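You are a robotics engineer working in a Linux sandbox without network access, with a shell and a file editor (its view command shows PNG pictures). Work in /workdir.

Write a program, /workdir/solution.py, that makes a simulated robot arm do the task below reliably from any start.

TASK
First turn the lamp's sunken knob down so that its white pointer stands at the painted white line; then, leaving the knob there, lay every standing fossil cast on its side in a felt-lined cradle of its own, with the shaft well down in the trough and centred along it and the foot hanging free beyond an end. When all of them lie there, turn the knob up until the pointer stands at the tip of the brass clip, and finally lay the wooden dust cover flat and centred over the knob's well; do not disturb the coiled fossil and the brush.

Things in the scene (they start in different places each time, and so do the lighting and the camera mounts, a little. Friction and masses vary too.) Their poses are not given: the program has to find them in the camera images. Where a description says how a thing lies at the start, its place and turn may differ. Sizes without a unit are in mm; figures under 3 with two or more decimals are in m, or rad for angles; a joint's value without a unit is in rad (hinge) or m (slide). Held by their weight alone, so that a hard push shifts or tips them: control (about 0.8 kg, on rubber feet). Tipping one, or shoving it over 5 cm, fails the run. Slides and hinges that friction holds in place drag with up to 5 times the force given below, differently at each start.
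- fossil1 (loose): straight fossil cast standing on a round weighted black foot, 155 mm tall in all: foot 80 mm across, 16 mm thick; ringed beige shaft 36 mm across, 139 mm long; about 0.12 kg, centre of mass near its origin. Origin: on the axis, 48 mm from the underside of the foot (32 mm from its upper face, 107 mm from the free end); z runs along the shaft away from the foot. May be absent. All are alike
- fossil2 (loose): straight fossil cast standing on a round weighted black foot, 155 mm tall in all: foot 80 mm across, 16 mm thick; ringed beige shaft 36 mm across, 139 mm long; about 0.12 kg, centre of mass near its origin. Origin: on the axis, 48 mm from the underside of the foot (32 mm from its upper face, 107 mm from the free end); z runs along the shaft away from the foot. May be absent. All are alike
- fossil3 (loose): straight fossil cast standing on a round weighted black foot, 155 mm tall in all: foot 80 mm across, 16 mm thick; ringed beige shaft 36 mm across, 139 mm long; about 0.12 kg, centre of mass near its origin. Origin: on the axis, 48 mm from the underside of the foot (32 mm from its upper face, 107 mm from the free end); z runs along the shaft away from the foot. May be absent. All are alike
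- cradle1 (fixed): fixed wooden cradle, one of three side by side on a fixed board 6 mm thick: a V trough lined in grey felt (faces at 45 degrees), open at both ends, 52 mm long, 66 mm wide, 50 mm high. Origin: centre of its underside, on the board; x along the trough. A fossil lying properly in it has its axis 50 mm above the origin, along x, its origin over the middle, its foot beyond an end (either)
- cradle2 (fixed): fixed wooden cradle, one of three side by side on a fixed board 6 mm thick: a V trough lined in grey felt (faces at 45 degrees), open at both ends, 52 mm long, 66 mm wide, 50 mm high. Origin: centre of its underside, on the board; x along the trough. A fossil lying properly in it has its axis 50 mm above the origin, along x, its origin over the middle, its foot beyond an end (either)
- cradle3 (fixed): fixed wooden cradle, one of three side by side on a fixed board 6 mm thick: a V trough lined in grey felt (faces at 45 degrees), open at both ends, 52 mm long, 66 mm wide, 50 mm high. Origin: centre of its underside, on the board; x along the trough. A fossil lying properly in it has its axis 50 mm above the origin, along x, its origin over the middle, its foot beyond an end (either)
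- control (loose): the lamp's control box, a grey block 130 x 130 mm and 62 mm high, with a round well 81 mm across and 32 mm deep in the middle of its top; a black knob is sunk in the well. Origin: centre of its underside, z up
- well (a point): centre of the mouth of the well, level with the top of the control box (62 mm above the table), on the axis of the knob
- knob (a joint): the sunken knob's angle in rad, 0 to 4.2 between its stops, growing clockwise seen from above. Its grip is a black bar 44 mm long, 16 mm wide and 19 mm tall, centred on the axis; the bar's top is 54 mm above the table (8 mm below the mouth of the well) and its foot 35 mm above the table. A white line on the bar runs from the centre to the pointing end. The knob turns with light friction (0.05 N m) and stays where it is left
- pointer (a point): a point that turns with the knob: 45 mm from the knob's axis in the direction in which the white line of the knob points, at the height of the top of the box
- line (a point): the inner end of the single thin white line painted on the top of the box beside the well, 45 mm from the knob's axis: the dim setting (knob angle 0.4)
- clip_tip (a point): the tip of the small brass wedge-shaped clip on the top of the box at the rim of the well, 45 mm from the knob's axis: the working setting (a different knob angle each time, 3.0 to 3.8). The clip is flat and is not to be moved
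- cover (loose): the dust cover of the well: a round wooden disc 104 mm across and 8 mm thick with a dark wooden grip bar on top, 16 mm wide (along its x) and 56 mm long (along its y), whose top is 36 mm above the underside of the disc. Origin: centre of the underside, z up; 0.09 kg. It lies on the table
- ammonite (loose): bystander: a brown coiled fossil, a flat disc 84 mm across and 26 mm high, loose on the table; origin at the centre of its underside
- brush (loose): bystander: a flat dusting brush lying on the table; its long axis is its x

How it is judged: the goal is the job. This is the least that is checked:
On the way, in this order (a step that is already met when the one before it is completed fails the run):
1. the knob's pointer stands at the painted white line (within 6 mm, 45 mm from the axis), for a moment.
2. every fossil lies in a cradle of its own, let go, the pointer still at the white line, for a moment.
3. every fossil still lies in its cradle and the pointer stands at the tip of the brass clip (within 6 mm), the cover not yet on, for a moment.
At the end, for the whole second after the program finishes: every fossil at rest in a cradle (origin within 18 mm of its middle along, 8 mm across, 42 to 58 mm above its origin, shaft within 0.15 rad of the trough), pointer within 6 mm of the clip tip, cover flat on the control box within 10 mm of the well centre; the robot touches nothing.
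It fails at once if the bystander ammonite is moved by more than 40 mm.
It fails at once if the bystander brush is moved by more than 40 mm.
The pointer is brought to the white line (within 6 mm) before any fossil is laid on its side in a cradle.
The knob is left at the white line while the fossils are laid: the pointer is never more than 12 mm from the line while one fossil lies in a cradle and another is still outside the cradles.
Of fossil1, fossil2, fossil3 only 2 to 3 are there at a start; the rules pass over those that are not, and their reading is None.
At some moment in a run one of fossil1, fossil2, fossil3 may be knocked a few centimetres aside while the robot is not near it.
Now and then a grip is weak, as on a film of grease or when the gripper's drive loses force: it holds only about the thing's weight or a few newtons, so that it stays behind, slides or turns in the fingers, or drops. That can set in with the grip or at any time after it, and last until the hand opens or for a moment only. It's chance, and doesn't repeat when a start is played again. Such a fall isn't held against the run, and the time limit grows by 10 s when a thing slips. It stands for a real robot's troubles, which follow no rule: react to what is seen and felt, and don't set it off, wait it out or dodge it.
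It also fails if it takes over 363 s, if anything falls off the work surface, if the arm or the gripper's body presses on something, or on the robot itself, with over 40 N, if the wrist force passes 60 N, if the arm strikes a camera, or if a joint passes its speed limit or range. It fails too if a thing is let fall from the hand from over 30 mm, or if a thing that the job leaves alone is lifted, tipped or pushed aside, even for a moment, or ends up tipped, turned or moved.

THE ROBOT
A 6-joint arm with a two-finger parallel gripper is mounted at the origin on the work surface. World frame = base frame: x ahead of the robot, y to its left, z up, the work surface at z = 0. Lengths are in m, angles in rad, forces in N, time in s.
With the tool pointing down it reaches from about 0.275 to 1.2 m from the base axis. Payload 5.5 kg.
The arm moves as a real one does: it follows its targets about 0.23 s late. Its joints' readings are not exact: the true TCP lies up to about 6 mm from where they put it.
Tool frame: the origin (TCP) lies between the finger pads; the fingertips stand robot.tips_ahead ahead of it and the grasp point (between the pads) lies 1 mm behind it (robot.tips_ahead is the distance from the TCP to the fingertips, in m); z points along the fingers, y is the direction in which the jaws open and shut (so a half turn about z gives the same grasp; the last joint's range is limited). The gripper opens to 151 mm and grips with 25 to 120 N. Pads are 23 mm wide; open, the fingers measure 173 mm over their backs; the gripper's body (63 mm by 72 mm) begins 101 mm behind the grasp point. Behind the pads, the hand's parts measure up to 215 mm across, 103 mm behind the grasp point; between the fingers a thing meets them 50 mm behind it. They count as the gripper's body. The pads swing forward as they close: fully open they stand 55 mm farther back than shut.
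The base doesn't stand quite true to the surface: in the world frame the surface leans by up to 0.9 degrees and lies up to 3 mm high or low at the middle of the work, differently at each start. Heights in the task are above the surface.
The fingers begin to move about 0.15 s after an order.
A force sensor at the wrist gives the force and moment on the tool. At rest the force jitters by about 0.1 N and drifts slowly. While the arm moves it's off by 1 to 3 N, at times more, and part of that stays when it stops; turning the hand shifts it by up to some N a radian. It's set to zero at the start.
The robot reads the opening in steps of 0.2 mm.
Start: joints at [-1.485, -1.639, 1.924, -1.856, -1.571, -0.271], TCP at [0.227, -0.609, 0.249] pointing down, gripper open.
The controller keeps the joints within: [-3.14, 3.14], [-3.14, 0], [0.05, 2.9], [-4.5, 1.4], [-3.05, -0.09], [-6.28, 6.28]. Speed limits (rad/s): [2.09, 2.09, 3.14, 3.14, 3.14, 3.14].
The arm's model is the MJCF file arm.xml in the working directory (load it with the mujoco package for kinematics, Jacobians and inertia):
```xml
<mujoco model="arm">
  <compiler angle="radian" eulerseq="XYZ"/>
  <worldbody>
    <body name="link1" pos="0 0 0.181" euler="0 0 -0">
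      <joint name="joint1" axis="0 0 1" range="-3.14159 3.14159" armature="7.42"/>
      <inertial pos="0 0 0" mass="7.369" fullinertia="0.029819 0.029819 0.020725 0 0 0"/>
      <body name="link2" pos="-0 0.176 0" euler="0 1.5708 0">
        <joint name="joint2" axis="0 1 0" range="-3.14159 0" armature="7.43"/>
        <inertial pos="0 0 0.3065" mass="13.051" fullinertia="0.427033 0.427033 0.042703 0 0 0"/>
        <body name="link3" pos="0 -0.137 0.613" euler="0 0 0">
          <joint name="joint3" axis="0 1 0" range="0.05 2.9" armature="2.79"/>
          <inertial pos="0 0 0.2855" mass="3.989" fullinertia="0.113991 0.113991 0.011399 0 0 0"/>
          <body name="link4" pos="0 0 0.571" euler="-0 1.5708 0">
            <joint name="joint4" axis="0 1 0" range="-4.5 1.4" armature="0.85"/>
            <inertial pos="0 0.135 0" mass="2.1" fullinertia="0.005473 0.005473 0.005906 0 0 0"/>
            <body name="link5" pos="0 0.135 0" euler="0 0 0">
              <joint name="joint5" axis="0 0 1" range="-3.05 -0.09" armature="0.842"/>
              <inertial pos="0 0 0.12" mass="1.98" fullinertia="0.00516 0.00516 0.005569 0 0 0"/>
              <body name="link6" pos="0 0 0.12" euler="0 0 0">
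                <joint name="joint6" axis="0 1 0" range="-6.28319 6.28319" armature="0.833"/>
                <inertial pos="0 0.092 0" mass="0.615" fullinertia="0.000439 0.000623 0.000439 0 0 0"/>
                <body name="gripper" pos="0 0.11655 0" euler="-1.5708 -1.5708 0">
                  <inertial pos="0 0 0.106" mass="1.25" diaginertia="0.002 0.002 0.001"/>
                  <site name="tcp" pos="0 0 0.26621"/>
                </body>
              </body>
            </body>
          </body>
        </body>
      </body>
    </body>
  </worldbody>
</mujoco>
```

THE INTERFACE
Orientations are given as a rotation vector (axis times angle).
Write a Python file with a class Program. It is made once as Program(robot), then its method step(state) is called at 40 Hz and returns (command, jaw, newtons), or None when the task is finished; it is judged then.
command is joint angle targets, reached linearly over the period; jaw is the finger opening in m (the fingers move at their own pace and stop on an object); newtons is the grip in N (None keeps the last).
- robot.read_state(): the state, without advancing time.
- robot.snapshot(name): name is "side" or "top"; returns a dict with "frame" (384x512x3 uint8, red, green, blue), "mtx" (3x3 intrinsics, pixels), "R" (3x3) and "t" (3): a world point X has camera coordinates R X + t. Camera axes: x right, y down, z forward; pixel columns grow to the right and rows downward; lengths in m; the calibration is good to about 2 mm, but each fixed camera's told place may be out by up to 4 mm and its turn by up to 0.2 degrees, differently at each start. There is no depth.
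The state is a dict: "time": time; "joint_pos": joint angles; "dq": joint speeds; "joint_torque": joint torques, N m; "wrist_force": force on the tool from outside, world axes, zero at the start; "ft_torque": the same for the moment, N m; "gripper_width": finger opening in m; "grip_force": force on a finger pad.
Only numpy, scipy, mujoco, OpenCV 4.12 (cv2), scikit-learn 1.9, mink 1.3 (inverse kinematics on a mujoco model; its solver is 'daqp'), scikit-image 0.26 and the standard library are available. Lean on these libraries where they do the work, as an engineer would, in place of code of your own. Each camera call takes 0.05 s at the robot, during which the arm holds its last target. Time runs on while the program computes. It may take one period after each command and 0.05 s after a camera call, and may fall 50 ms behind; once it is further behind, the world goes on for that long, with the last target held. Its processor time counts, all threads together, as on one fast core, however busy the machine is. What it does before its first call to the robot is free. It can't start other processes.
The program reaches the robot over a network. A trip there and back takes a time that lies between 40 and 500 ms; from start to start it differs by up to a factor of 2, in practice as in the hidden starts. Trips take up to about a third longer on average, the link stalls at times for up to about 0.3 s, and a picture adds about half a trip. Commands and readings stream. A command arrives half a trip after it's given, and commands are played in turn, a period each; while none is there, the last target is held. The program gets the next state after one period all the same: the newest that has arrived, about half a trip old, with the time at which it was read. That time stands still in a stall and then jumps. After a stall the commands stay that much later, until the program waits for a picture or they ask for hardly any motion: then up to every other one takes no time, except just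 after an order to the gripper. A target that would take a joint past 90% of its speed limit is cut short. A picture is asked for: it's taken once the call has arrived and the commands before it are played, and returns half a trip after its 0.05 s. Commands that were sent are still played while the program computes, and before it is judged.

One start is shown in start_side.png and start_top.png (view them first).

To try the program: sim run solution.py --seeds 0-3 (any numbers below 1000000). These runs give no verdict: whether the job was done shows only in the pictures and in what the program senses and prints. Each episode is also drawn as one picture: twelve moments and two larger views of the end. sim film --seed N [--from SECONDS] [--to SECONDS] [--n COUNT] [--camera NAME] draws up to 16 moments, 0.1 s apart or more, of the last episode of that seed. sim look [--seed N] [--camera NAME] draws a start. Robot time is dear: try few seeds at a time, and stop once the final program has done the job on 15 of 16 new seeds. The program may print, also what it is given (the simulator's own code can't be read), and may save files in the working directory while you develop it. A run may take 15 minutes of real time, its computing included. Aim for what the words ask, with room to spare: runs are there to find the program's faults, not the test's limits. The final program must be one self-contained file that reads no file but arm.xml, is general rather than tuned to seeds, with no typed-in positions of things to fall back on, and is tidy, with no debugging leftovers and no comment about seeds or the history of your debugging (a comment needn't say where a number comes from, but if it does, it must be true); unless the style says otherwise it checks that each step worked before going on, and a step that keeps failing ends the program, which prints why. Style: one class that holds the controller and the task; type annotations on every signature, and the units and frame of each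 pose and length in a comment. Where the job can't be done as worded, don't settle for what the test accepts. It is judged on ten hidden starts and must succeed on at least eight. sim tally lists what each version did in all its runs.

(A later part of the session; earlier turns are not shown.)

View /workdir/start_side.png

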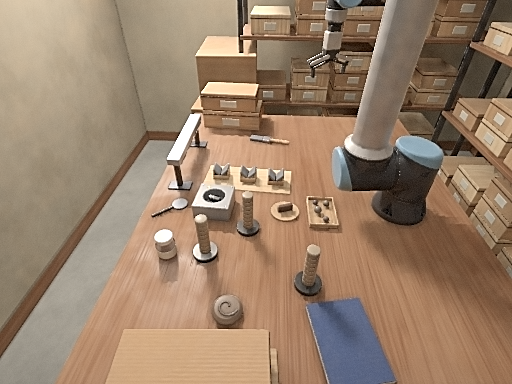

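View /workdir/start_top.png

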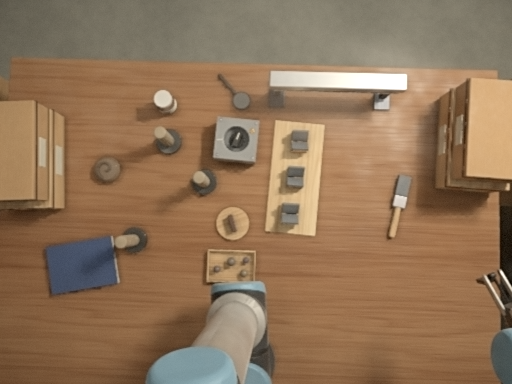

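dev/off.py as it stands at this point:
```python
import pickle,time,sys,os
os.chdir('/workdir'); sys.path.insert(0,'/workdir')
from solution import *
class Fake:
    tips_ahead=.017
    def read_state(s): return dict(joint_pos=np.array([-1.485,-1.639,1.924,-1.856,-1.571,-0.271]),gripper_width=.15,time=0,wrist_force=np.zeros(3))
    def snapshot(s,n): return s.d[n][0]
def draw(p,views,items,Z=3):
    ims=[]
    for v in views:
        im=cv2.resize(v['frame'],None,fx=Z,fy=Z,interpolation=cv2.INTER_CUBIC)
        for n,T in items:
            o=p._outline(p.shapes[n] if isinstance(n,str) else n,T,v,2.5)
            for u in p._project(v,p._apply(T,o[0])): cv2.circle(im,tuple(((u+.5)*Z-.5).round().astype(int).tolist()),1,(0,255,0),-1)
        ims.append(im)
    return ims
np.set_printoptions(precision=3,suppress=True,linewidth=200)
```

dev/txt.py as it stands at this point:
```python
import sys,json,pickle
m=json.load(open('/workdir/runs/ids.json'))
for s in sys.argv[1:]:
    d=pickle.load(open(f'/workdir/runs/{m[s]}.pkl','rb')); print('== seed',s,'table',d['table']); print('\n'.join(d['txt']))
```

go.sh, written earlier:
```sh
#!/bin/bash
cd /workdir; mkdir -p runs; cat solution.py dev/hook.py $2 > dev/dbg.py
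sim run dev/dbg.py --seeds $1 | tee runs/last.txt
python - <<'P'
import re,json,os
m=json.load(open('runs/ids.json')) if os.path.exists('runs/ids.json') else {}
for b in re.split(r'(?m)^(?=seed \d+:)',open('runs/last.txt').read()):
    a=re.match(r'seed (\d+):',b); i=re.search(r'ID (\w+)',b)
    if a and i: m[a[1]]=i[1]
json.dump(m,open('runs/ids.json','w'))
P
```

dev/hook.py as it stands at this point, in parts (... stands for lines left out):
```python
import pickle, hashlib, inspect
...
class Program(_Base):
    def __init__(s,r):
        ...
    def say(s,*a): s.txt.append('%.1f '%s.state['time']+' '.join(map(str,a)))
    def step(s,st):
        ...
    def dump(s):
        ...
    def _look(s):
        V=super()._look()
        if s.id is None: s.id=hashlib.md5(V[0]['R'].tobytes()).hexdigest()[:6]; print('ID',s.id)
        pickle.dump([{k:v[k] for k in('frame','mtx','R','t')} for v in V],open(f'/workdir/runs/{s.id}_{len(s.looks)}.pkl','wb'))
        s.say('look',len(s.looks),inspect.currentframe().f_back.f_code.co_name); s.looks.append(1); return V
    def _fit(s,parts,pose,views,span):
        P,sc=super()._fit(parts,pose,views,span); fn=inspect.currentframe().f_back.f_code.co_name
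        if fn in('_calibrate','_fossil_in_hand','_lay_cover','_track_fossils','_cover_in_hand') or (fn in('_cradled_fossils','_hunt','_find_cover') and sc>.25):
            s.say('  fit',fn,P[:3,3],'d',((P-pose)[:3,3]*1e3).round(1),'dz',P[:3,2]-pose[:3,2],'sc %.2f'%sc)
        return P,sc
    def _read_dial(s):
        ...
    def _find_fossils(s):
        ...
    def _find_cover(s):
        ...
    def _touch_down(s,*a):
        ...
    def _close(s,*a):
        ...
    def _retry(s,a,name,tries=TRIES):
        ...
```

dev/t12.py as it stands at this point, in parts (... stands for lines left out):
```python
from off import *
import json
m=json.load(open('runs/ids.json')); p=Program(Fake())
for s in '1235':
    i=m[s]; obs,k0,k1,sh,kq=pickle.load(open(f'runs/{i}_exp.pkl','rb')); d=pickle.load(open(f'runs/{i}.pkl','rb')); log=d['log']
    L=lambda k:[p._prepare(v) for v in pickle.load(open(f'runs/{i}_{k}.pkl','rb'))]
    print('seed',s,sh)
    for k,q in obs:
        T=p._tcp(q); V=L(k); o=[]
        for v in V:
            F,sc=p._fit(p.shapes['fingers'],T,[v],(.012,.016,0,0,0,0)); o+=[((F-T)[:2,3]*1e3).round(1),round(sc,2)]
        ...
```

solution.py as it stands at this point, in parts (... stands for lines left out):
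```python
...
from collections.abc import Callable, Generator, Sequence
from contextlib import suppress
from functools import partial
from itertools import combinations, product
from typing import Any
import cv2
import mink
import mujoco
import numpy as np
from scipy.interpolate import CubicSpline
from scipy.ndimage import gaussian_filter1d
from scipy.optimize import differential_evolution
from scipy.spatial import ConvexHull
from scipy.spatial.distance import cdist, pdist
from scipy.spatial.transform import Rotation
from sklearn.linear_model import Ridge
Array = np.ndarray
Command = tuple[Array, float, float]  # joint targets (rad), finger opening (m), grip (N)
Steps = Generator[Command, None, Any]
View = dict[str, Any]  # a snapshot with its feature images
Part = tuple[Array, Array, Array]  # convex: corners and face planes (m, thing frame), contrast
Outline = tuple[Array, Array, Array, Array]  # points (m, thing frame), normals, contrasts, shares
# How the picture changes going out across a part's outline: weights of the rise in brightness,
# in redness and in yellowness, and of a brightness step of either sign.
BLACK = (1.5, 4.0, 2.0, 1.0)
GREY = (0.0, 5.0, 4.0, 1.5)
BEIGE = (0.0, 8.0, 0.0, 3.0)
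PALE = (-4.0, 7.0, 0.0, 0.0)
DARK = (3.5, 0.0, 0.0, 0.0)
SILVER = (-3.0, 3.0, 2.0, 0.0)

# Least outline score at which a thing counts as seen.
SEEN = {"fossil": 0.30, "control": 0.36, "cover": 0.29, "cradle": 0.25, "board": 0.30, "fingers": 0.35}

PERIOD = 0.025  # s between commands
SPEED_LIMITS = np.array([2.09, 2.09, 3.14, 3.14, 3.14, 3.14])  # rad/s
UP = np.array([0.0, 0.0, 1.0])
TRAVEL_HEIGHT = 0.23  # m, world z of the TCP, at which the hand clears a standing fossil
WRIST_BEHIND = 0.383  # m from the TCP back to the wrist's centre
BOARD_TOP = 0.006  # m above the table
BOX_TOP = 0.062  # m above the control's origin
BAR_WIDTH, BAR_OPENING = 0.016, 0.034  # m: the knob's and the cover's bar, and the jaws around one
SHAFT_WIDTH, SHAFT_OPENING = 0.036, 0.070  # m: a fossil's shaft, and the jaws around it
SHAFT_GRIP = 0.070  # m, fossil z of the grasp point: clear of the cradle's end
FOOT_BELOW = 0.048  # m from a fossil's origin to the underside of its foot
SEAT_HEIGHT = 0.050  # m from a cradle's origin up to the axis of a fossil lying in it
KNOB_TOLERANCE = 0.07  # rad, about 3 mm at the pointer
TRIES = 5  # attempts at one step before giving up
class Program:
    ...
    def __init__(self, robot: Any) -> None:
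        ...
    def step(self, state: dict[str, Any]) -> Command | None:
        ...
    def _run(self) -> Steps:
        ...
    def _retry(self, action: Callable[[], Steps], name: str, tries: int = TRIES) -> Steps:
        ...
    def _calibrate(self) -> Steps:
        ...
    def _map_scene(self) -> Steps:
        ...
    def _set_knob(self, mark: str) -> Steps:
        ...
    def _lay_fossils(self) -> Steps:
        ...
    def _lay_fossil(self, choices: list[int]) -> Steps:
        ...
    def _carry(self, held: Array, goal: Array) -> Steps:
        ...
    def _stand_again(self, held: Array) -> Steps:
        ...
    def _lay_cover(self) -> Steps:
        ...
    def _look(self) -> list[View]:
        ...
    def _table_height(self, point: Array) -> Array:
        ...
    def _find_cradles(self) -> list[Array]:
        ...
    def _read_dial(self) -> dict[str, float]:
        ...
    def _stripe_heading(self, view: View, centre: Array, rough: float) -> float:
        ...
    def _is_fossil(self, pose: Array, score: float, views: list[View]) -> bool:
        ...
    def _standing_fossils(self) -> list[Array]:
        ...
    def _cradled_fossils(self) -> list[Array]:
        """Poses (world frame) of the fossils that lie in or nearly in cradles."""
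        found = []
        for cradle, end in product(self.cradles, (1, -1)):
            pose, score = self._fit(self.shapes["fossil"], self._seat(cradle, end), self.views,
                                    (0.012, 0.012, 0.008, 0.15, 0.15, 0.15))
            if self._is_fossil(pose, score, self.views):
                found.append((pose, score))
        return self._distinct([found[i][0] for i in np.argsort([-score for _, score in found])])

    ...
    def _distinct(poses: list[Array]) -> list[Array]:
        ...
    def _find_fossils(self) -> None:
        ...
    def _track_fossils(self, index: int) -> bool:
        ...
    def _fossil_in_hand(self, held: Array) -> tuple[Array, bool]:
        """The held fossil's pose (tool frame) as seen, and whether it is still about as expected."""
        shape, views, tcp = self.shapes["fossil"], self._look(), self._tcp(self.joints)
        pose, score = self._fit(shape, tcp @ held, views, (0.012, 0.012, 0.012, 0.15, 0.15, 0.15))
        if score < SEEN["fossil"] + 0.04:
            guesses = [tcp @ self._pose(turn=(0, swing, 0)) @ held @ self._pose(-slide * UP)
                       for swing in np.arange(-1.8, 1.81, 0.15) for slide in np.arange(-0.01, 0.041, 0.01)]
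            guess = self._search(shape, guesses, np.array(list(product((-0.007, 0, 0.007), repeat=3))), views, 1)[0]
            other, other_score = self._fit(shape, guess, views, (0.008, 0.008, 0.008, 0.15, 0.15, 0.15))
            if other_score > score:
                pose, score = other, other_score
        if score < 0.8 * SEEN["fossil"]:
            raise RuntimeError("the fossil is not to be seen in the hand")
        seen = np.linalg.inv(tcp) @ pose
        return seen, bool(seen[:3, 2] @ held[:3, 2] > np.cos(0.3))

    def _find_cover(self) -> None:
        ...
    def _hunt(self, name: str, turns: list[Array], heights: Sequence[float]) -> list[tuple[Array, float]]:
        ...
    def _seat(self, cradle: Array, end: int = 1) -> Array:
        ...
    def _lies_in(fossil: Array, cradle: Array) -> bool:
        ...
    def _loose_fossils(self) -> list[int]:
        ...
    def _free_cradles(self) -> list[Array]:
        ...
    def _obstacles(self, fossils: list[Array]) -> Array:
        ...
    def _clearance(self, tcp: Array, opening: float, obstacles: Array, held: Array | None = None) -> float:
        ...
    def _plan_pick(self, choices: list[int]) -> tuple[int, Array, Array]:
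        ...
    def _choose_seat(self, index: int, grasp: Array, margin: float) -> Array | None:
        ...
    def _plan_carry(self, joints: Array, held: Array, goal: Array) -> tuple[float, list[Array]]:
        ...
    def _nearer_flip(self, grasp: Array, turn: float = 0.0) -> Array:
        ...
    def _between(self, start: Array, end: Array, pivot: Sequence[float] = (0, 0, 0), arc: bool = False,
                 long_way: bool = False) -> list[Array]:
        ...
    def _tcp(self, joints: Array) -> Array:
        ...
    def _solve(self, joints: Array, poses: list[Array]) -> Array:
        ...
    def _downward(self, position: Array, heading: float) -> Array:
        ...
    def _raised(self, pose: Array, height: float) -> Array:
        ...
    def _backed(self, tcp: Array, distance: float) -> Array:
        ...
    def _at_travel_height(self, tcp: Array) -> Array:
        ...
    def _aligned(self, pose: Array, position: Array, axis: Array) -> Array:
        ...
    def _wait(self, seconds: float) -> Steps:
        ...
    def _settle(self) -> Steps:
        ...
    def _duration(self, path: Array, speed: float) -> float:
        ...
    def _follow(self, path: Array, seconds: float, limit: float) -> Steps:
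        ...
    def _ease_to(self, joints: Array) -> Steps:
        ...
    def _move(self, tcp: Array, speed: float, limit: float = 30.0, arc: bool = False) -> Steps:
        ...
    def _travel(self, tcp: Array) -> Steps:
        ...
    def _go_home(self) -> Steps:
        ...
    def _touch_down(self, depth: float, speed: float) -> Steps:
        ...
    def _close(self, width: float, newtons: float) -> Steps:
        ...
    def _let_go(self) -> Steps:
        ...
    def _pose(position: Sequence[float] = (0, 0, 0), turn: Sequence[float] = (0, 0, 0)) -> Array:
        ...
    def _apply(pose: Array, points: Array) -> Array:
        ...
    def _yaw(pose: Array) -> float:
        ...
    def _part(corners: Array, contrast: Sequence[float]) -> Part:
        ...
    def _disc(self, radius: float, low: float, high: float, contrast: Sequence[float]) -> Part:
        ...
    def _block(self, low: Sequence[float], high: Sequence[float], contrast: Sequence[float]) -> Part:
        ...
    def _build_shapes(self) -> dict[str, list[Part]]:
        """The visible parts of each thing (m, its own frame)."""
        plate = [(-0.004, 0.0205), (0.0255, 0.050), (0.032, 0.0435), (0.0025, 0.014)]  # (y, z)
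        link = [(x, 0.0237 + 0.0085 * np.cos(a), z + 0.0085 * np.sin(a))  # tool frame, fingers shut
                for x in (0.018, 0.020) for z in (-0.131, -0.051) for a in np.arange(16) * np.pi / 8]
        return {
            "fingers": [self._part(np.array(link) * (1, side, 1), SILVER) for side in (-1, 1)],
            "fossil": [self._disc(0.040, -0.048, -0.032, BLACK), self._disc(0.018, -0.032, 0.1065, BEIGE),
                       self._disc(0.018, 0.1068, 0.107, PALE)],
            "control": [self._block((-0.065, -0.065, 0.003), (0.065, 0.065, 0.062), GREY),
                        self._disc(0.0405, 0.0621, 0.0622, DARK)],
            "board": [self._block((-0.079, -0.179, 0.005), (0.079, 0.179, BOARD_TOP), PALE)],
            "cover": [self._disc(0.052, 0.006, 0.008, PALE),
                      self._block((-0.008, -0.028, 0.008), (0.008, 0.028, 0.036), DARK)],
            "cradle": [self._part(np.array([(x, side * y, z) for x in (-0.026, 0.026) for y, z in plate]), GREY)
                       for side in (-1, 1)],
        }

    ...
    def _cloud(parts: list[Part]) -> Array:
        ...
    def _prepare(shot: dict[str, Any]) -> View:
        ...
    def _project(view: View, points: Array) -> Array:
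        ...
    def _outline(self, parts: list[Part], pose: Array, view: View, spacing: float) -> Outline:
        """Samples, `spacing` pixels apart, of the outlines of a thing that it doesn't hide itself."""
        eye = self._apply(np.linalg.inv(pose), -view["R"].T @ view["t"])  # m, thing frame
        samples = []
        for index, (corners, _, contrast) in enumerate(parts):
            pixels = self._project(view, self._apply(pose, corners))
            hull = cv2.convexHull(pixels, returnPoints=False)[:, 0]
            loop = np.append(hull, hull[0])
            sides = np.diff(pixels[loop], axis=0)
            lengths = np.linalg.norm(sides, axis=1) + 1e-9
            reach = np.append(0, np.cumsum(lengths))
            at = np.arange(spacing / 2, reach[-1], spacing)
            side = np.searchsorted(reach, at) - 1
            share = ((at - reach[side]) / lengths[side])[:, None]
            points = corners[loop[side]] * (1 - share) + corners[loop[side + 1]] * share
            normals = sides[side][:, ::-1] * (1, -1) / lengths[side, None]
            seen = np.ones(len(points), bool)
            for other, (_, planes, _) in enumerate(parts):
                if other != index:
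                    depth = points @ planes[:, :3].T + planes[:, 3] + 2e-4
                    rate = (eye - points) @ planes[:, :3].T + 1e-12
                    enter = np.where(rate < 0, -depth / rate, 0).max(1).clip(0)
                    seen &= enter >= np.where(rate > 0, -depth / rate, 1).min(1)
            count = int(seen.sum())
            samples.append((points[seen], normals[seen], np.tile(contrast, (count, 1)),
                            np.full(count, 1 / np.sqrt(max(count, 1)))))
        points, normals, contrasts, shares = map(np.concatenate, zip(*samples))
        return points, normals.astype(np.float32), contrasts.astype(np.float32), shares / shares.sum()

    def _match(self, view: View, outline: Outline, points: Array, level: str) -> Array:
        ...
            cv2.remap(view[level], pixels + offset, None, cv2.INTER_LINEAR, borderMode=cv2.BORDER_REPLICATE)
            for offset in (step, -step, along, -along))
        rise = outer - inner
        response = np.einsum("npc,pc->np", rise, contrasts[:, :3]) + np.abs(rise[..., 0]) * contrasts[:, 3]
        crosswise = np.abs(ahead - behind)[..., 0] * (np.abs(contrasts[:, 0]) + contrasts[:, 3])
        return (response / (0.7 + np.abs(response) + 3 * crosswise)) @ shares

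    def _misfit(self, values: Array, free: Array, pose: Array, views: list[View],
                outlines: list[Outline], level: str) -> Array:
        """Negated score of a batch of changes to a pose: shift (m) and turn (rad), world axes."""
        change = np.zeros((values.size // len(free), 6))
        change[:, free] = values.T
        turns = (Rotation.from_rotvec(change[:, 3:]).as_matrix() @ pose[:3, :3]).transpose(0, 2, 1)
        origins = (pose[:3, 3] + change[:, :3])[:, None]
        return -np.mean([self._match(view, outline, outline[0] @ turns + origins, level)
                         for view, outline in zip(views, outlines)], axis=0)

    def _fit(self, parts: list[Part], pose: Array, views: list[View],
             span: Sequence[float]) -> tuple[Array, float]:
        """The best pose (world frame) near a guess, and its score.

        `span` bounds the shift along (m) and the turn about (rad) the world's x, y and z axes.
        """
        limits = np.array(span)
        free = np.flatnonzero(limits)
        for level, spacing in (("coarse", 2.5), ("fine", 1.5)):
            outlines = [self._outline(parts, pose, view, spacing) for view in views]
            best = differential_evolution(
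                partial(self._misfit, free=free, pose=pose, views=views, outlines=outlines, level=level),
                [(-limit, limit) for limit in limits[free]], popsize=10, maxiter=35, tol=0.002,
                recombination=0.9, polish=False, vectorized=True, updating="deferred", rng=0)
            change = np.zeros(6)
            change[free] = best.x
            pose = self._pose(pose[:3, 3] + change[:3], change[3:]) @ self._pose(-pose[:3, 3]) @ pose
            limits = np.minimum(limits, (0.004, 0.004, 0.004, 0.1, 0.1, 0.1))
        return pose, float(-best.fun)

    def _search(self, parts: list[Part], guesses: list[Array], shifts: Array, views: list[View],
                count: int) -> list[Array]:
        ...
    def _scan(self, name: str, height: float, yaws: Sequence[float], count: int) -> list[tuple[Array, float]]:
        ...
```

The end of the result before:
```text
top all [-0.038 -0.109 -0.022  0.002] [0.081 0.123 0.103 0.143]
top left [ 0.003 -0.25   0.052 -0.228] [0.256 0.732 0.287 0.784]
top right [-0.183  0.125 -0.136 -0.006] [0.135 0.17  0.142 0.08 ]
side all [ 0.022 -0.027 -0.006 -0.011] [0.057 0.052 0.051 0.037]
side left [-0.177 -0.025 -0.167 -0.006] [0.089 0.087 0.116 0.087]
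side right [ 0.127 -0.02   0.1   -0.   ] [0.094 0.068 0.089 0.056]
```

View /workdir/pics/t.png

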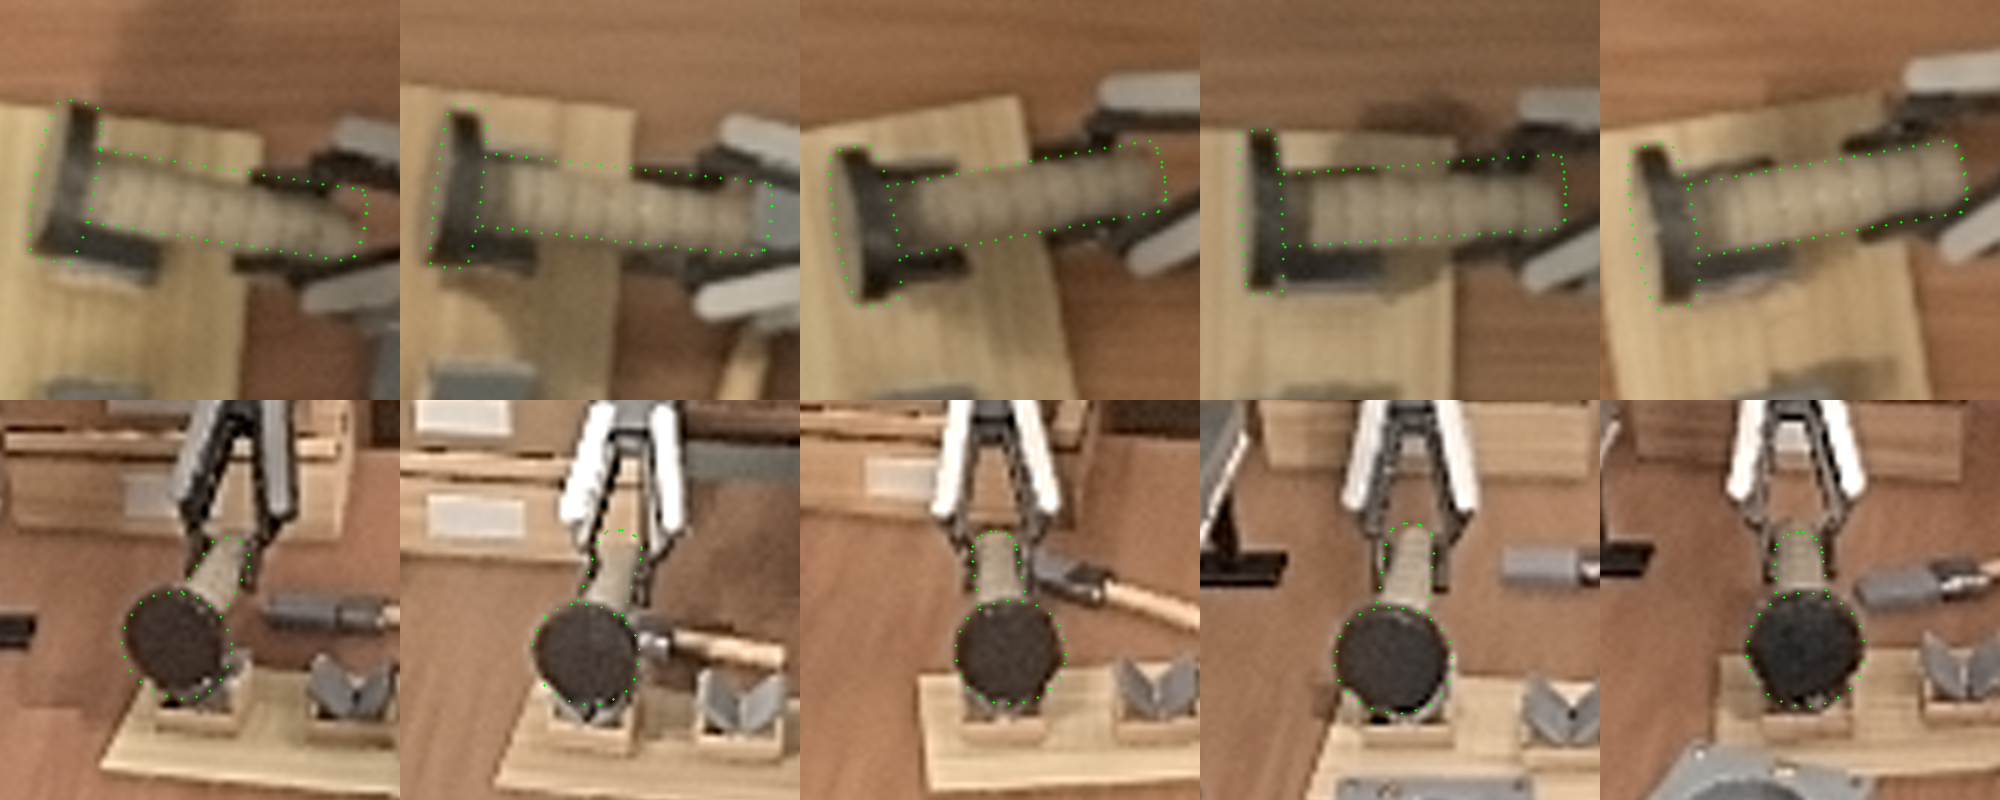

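```bash
cd /workdir; cat > dev/lg.py <<'E'
from off import *
import json
m=json.load(open('runs/ids.json')); p=Program(Fake()); log=pickle.load(open(f'runs/{m[sys.argv[1]]}.pkl','rb'))['log']
a,b=map(float,sys.argv[2:4])
for r in log[(log[:,0]>a)&(log[:,0]<b)][::int(sys.argv[4])]: print('%.1f'%r[0],r[7:10].round(1),r[10:13].round(2),(r[13]*1e3).round(1),r[14].round(0),(p._tcp(r[1:7])[:3,3]*1e3).round(1))
E
python dev/lg.py 1 49 69 16; sim film --seed 1 --from 56 --to 69 --n 12 --camera top
```

```text
49.0 [-3.2 -4.2  8.4] [1.17 1.05 0.63] 32.4 80.0 [383.  214.6 116.2]
49.4 [-3.1 -4.1  7.7] [0.97 1.03 0.62] 32.4 80.0 [383.  214.7 116.2]
49.8 [-1.4 -2.  -7.2] [-3.03 -0.01  0.04] 32.4 81.0 [382.7 214.7 132.3]
50.2 [-1.5 -2.  -6.5] [-2.88 -0.    0.03] 32.4 81.0 [383.  214.4 180.2]
50.6 [-1.4 -2.1 -6.2] [-2.93 -0.02  0.04] 32.4 81.0 [382.7 214.7 197.3]
51.0 [-1.5 -1.9 -6.5] [-2.95 -0.01  0.04] 32.4 81.0 [382.6 214.7 198.2]
51.4 [-1.7 -1.7 -6.4] [-2.92  0.04  0.09] 32.4 81.0 [390.1 212.2 198.1]
51.8 [-2.8 -2.  -6.4] [-2.88  0.04  0.07] 32.4 81.0 [422.2 199.3 197.1]
52.2 [-4.5 -2.2 -6.2] [-2.8   0.06  0.07] 32.4 81.0 [474.4 171.1 192.6]
52.6 [-6.5 -2.5 -5.2] [-2.69  0.07  0.05] 32.4 81.0 [540.1 118.5 181.6]
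53.0 [-8.1  0.9 -3.5] [-2.61  0.1   0.05] 32.4 81.0 [599.8  41.6 165. ]
53.4 [-9.2  1.6 -1.2] [-2.5   0.17  0.07] 32.4 81.0 [639.  -49.4 148.3]
53.8 [-7.5  4.1 -1.4] [-2.41  0.26  0.08] 32.4 81.0 [ 656.  -152.4  134.6]
54.2 [-6.5  5.6  1. ] [-2.3   0.35  0.12] 32.4 81.0 [ 652.8 -238.9  128.3]
54.6 [-5.1  5.5  0.6] [-2.19  0.43  0.13] 32.4 81.0 [ 641.4 -302.3  126.8]
55.0 [-4.2  6.   1.3] [-2.13  0.48  0.12] 32.4 81.0 [ 632.1 -337.3  127.2]
55.4 [-4.1  6.1  1.4] [-2.07  0.46  0.14] 32.4 81.0 [ 629.4 -346.1  127.5]
55.8 [-4.   6.3  1.4] [-2.04  0.45  0.14] 32.4 81.0 [ 629.2 -346.6  127.4]
56.2 [-3.7  5.6  1.2] [-2.11  0.48  0.13] 32.4 81.0 [ 629.2 -346.6  109.5]
56.6 [-3.9  6.1  1.1] [-2.07  0.47  0.13] 32.4 81.0 [ 629.2 -346.6   99.9]
57.4 [-3.9  5.9  1.2] [-2.12  0.44  0.12] 32.4 81.0 [ 628.8 -346.2  100.2]
57.8 [-3.7  6.5  1.4] [-1.96  0.57  0.14] 32.4 81.0 [ 624.2 -340.4  110.9]
58.2 [-4.   6.4  1.2] [-1.97  0.6   0.14] 32.4 81.0 [ 622.2 -337.9  115.5]
58.6 [-3.8  6.3  1.2] [-1.97  0.59  0.13] 32.4 81.0 [ 622.1 -337.8  115.5]
59.0 [-3.8  6.3  1.1] [-1.96  0.58  0.14] 32.4 81.0 [ 622.1 -337.8  111. ]
59.4 [-3.8  6.1  1.4] [-1.97  0.59  0.13] 32.4 81.0 [ 622.1 -337.8  100.1]
59.8 [-3.8  6.5  1. ] [-1.98  0.59  0.14] 32.4 81.0 [ 622.1 -337.8   87.1]
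60.2 [-4.   6.1  1.2] [-2.    0.6   0.13] 32.4 81.0 [ 622.  -337.8   78.6]
60.6 [-4.   6.2  1.1] [-1.98  0.58  0.14] 32.4 81.0 [ 622.1 -337.8   76.7]
61.0 [-3.9  6.4  1.3] [-1.97  0.59  0.13] 32.4 81.0 [ 622.  -337.8   76.6]
61.4 [-4.   6.3  1.2] [-1.98  0.59  0.14] 32.4 81.0 [ 622.1 -337.8   75.7]
61.8 [-3.8  6.2  1.3] [-1.97  0.58  0.15] 32.4 81.0 [ 622.1 -337.8   74.5]
62.2 [-3.8  6.2  1.3] [-1.98  0.59  0.13] 32.4 81.0 [ 622.1 -337.8   73.3]
62.6 [-3.7  6.3  1.2] [-1.98  0.58  0.14] 32.4 81.0 [ 622.1 -337.8   72.1]
63.0 [-3.8  6.3  1.1] [-1.97  0.59  0.14] 32.4 81.0 [ 622.1 -337.8   70.9]
63.4 [-3.9  6.3  1.2] [-1.99  0.59  0.13] 32.4 81.0 [ 622.1 -337.8   69.7]
63.8 [-3.7  6.4  1.2] [-1.97  0.58  0.13] 32.4 81.0 [ 622.1 -337.9   68.5]
64.2 [-3.9  6.2  1.3] [-1.98  0.58  0.14] 32.4 81.0 [ 622.1 -337.8   67.2]
64.6 [-3.8  6.2  1.3] [-1.97  0.59  0.14] 32.4 81.0 [ 622.1 -337.8   66.1]
65.0 [-3.8  6.3  1.3] [-1.97  0.59  0.14] 32.4 81.0 [ 622.1 -337.8   64.8]
65.4 [-3.5  6.4  1.2] [-1.98  0.59  0.13] 32.4 81.0 [ 622.1 -337.8   63.7]
65.8 [-3.9  6.4  1.3] [-1.97  0.58  0.14] 32.4 81.0 [ 622.1 -337.8   62.7]
66.2 [-4.   6.4  2.4] [-1.69  0.51  0.14] 40.8 0.0 [ 622.1 -337.8   62.7]
66.6 [-3.7  6.4  2.5] [-1.69  0.48  0.12] 52.4 0.0 [ 622.1 -337.8   62.7]
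67.0 [-3.8  6.4  2.1] [-1.7   0.49  0.14] 56.3 0.0 [ 622.  -338.3   63.5]
67.4 [-3.9  6.3  2.4] [-1.69  0.51  0.14] 56.3 0.0 [ 619.2 -347.    76.9]
67.8 [-3.7  6.2  2.6] [-1.69  0.49  0.14] 56.3 0.0 [ 615.5 -359.    95.5]
68.2 [-3.6  6.4  2.3] [-1.69  0.5   0.14] 56.3 0.0 [ 614.6 -361.7   99.8]
68.6 [-3.8  6.6  1.3] [-1.78  0.53  0.14] 56.3 0.0 [ 614.4 -361.6  106.1]
picture: /workdir/pics/part_0_1.png
```

View /workdir/pics/part_0_1.png

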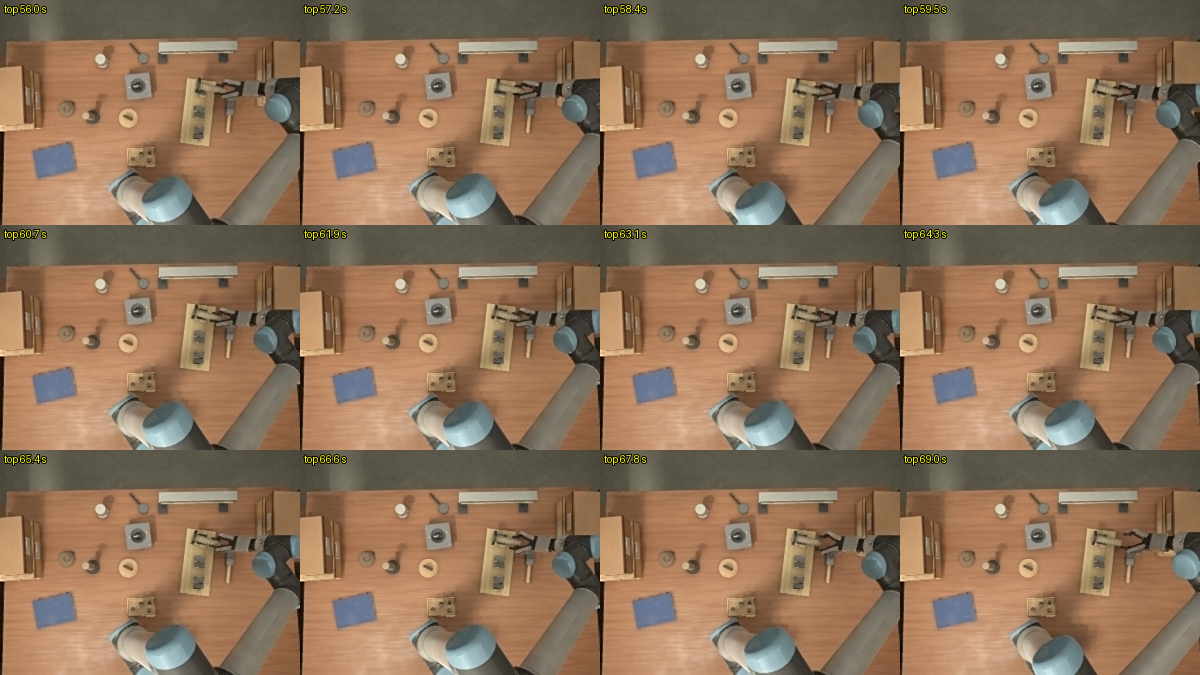

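```bash
cd /workdir; cat > dev/exp2.py <<'E'
_B2=Program
class Program(_B2):
    def snap(s): s._look(); s.obs.append((len(s.looks)-1,s.joints.copy(),s.state['gripper_width']))
    def _run(s):
        s.obs=[]
        yield from s._calibrate(); yield from s._map_scene(); s._find_fossils()
        L=s._loose_fossils(); L.sort(key=lambda i:s.fossils[i][1,3])
        yield from s._lay_fossil(L); s.snap()
        pickle.dump(s.obs,open(f'/workdir/runs/{s.id}_exp.pkl','wb'))
    def _close(s,*a):
        s.snap(); yield from super()._close(*a); s.snap()
    def _fossil_in_hand(s,h):
        s.snap(); return super()._fossil_in_hand(h)
    def _let_go(s):
        s.snap(); yield from super()._let_go()
    def _move(s,tcp,speed,limit=30.,arc=False):
        if limit==45.: s.snap()
        yield from super()._move(tcp,speed,limit,arc)
E
dev/go.sh 1 dev/exp2.py | grep -v drawn; python dev/txt.py 1 | grep -E "in_hand|touch|closed|fossil"
cat > dev/t15.py <<'E'
from off import *
import json
m=json.load(open('runs/ids.json')); p=Program(Fake()); i=m['1']; ims=[]
obs=pickle.load(open(f'runs/{i}_exp.pkl','rb'))
for n,(k,q,w) in enumerate(obs):
    T=p._tcp(q); V=[p._prepare(v) for v in pickle.load(open(f'runs/{i}_{k}.pkl','rb'))]
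    w=max(w,.036); back=.08-np.sqrt(.08**2-w*w/4); pads=[p._block((-.0115,s*w/2,-.017-back),(.0115,s*(w/2+.007),.017-back),DARK) for s in(-1,1)]
    c=p._tcp(obs[min(n,4)][1])[:3,3]+([0,0,-.04] if n<2 else [0,.04,0])
    ims.append(np.vstack([cv2.getRectSubPix(im,(400 if j==0 else 400,330),tuple((p._project(v,c)*(6-j)).tolist())) for j,(v,im) in enumerate(zip(V,[draw(p,[V[0]],[(pads,T)],6)[0],draw(p,[V[1]],[(pads,T)],5)[0]]))]))
cv2.imwrite('pics/t.png',np.vstack([np.hstack(ims[:3]),np.hstack(ims[3:6])])[...,::-1])
E
python dev/t15.py
```

View /workdir/pics/t.png

```text
seed 1: ran (50.82 s, 4.58 s of it while the program computed)
  peaks (forces smoothed over 0.04 s; joint_speed as a share of its limit): {'wrist_N': 14.75, 'joint_speed': 0.44}
  printed:
    ID 146467
1 run
14.2 fossil [0.51  0.315 0.045] [0. 0. 1.]
14.2 fossil [0.383 0.213 0.047] [0. 0. 1.]
20.9 look 5 _track_fossils
20.9   fit _track_fossils [0.51  0.315 0.045] d [-0.1  0.5  0. ] dz [0. 0. 0.] sc 0.49
20.9   fit _track_fossils [0.383 0.213 0.047] d [-0.2 -0.1  0. ] dz [0. 0. 0.] sc 0.48
28.2 closed 32.5 mm 80 N dF [-1.6 -2.1 13.8]
36.1 look 9 _fossil_in_hand
36.1   fit _fossil_in_hand [ 0.649 -0.286  0.084] d [  3.6  -5.  -15.3] dz [ 0.082 -0.015 -0.042] sc 0.38
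45.7 touch after 14.0 mm, peak 0.3 end -0.0
```

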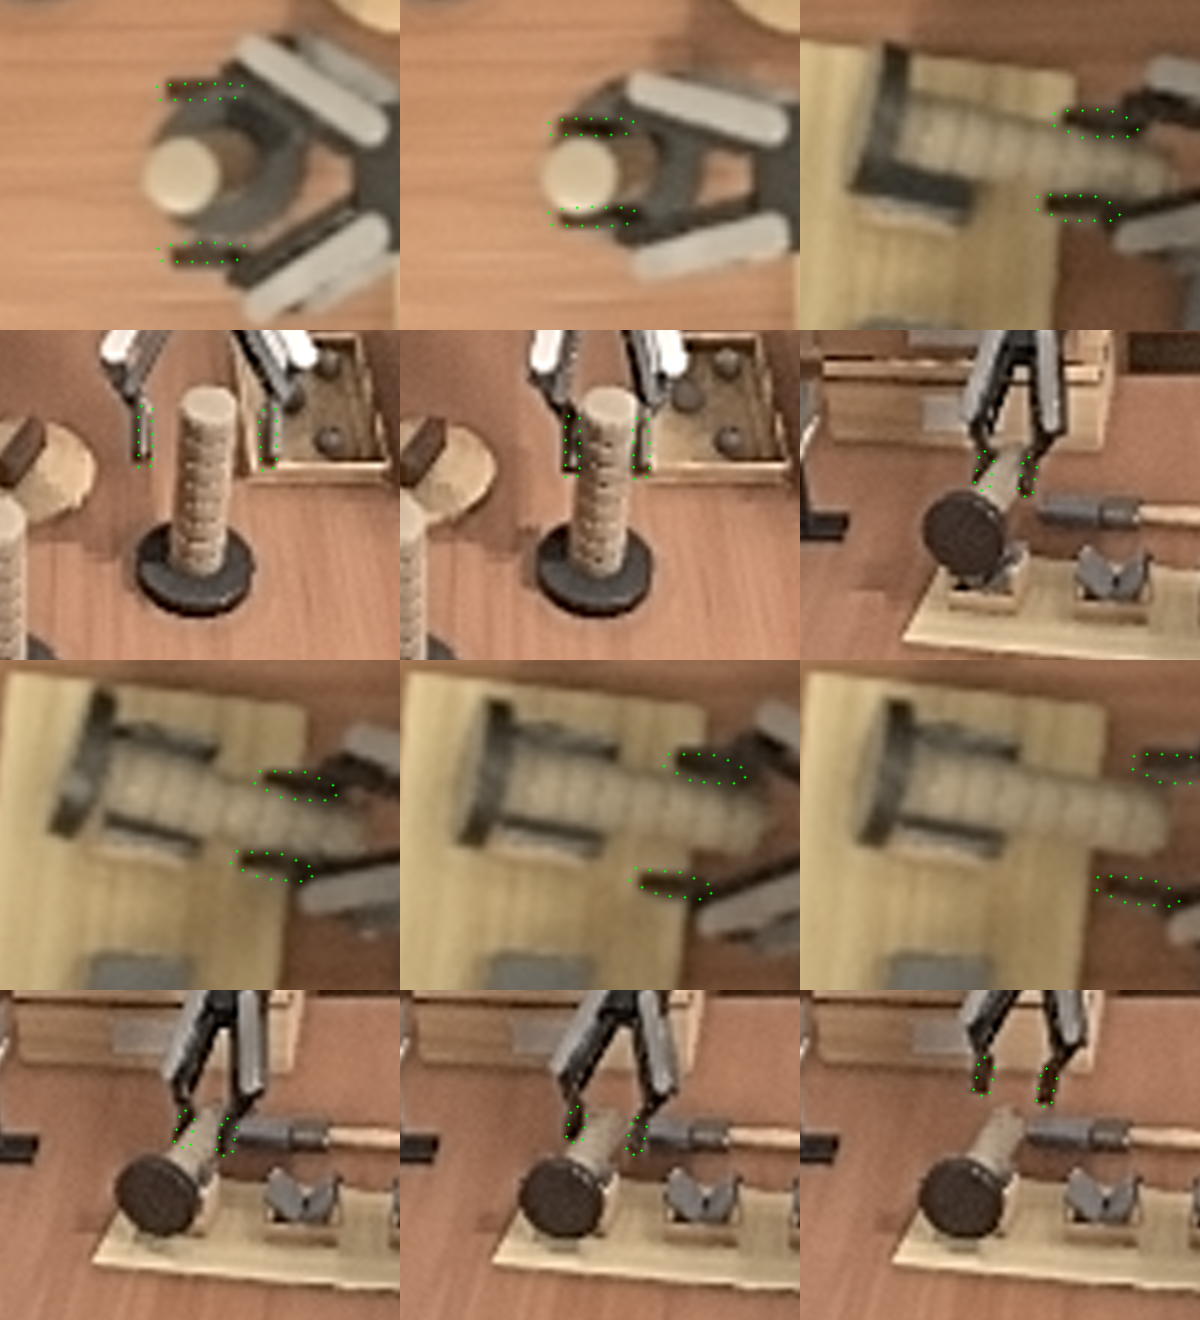

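```bash
cd /workdir; python - <<'E'
s=open('solution.py').read()
def rep(a,b):
    global s
    assert s.count(a)>=1,a
    s=s.replace(a,b)
rep("SILVER = (-3.0, 3.0, 2.0, 0.0)\n","SILVER = (-3.0, 3.0, 2.0, 0.0)\nMIRROR = (-2.5, -4.0, -2.0, 0.0)  # a glossy black face, which looks light when seen at a grazing angle\n")
rep('''                       self._disc(0.018, 0.1068, 0.107, PALE)],''','''                       self._disc(0.018, 0.1068, 0.107, PALE), self._disc(0.040, -0.0484, -0.0483, MIRROR)],''')
rep('''            pixels = self._project(view, self._apply(pose, corners))
            hull =''','''            if tuple(contrast) == MIRROR and not 0 < -eye[2] < 0.4 * np.linalg.norm(eye):
                continue
            pixels = self._project(view, self._apply(pose, corners))
            hull =''')
rep('''free: Array, pose: Array, views: list[View],
                outlines: list[Outline], level: str) -> Array:
        """Negated score of a batch of changes to a pose: shift (m) and turn (rad), world axes."""
        change = np.zeros((values.size // len(free), 6))
        change[:, free] = values.T
''','''motions: Array, pose: Array, views: list[View],
                outlines: list[Outline], level: str) -> Array:
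        """Negated scores of a pose changed by batches of motions: shifts (m) and turns (rad), world axes."""
        change = values.T @ motions
''')
rep('''             span: Sequence[float]) -> tuple[Array, float]:''','''             span: Sequence[float], axes: Array | None = None) -> tuple[Array, float]:''')
rep('''`span` bounds the shift along (m) and the turn about (rad) the world's x, y and z axes.''','''`span` bounds the shift along (m) and the turn about (rad) the x, y and z axes of the world,
        or of the pose `axes` (world frame).''')
rep('''        free = np.flatnonzero(limits)
''','''        free = np.flatnonzero(limits)
        motions = np.kron(np.eye(2), np.eye(3) if axes is None else axes[:3, :3].T)[free]
''')
rep("free=free, pose","motions=motions, pose")
rep('''            change = np.zeros(6)
            change[free] = best.x
''','''            change = best.x @ motions
''')
rep('''(0.012, 0.012, 0.012, 0.15, 0.15, 0.15))
        if score < SEEN["fossil"] + 0.04:''','''(0.015, 0.002, 0.015, 0, 0.2, 0), tcp)
        if score < SEEN["fossil"] + 0.04:''')
rep('''views, (0.008, 0.008, 0.008, 0.15, 0.15, 0.15))''','''views, (0.008, 0.008, 0.008, 0, 0.15, 0), tcp)''')
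rep('''(0.012, 0.012, 0.008, 0.15, 0.15, 0.15))''','''(0.018, 0.006, 0.008, 0, 0.12, 0.12), cradle)''')
open('solution.py','w').write(s)
s=open('dev/hook.py').read().replace("views,span)","views,span,axes=None)",1).replace("super()._fit(parts,pose,views,span)","super()._fit(parts,pose,views,span,axes)")
open('dev/hook.py','w').write(s)
E
cat > dev/t16.py <<'E'
from off import *
import json,re
m=json.load(open('runs/ids.json')); p=Program(Fake()); ims=[]
L=lambda i,k:[p._prepare(v) for v in pickle.load(open(f'runs/{i}_{k}.pkl','rb'))]
def show(V,T,c): ims.append(np.vstack([cv2.getRectSubPix(im,(400,300),tuple((p._project(v,p._apply(T,(.03-.04*j)*UP))*6).tolist())) for j,(v,im) in enumerate(zip(V,draw(p,V,[('fossil',T)],6)))]))
for s in '102345':
    i=m[s]; d=pickle.load(open(f'runs/{i}.pkl','rb')); log=d['log']; tx=d['txt']
    for n,t in enumerate(tx):
        if 'look' in t and '_in_hand' in t:
            k=int(t.split()[2]); V=L(i,k); a=[np.array(x.split(),float) for x in re.findall(r'\[(.*?)\]',tx[n+1])]
            c=min(d['cradles'],key=lambda c:np.linalg.norm(c[:2,3]-a[0][:2])); T0=p._raised(p._seat(c),.045)
            j=np.searchsorted(log[:,0],float(t.split()[0])-.05); tcp=p._tcp(log[j,15:21])
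            T,sc=p._fit(p.shapes['fossil'],T0,V,(0.015, 0.002, 0.015, 0, 0.2, 0),tcp)
            j2=j+np.argmax(log[j:,21]>0); rel=np.linalg.inv(c)@p._tcp(log[j2,15:21])@np.linalg.inv(tcp)@T
            V2=L(i,k+1 if s!='1' else k+3); F,s2=p._fit(p.shapes['fossil'],p._seat(c),V2,(0.018, 0.006, 0.008, 0, 0.12, 0.12),c); f=np.linalg.inv(c)@F
            print(s,'d',((T-T0)[:3,3]*1e3).round(1),'tilt %.2f sc %.2f'%(T[2,2],sc),'| at release',(rel[:3,3]*1e3).round(1),'| lying',(f[:3,3]*1e3).round(1),f[1:3,2],round(s2,2))
            if len(ims)<10 and (s!='0'): show(V,T,c); show(V2,F,c)
cv2.imwrite('pics/t.png',np.vstack([np.hstack(ims[0::2]),np.hstack(ims[1::2])])[...,::-1])
E
python dev/t16.py
```

View /workdir/pics/t.png

```text
1 d [ 3.1 -0.3 -8.2] tilt -0.08 sc 0.30 | at release [ 6.8  1.3 48.9] | lying [ 3.4  1.5 48.7] [-0.039 -0.003] 0.4
0 d [  0.6   1.9 -13.6] tilt -0.03 sc 0.37 | at release [ 4.1 -0.7 41.1] | lying [ 2.3  1.4 46.3] [-0.005  0.001] 0.4
0 d [-0.  -0.7 -5.5] tilt 0.05 sc 0.34 | at release [ 1.8 -0.5 44.9] | lying [ 3.3 -0.2 44.7] [ 0.047 -0.035] 0.42
0 d [-0.8  0.1 -5.2] tilt 0.04 sc 0.37 | at release [ 3.7 -0.9 45. ] | lying [ 4.4  0.6 46.4] [ 0.011 -0.017] 0.42
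2 d [ 1.3 -4.8 -7.2] tilt 0.02 sc 0.37 | at release [ 4.6 -0.9 46.7] | lying [ 5.6 -1.9 47.5] [ 0.025 -0.034] 0.44
2 d [-1.  -6.3 -7. ] tilt 0.06 sc 0.35 | at release [-0.1  1.4 47. ] | lying [ 1.  -2.3 45.2] [-0.003  0.008] 0.39
2 d [-1.7 -5.2 -5.5] tilt 0.06 sc 0.33 | at release [ 3.9 -0.1 46. ] | lying [ 6.5 -2.9 49.3] [-0.002 -0.029] 0.4
3 d [-0.2 -2.  -4.4] tilt -0.07 sc 0.27 | at release [11.5  2.5 54.9] | lying [ 6.  -1.  49.6] [-0.008  0.023] 0.36
3 d [-1.7 -8.8 -4.6] tilt 0.06 sc 0.34 | at release [ 0.1  1.1 47.4] | lying [ 5.1  1.4 54.4] [-0.065 -0.035] 0.36
4 d [ 0.1  3.5 -5.9] tilt -0.08 sc 0.34 | at release [11.3  1.6 48.8] | lying [ 8.9  3.5 47. ] [-0.035 -0.011] 0.37
4 d [-1.5  0.8 -6.6] tilt -0.09 sc 0.33 | at release [ 8.2  0.5 44.7] | lying [ 3.7 -1.7 45.9] [ 0.036 -0.024] 0.4
5 d [ 0.4  0.5 -5.1] tilt 0.05 sc 0.37 | at release [ 2.3  2.5 49.6] | lying [-3.8  0.7 49.2] [-0.027 -0.02 ] 0.42
5 d [-0.3 -0.6 -0.9] tilt 0.02 sc 0.36 | at release [ 3.4  0.6 52.4] | lying [ 2.5  0.8 47.8] [-0.003 -0.014] 0.43
```

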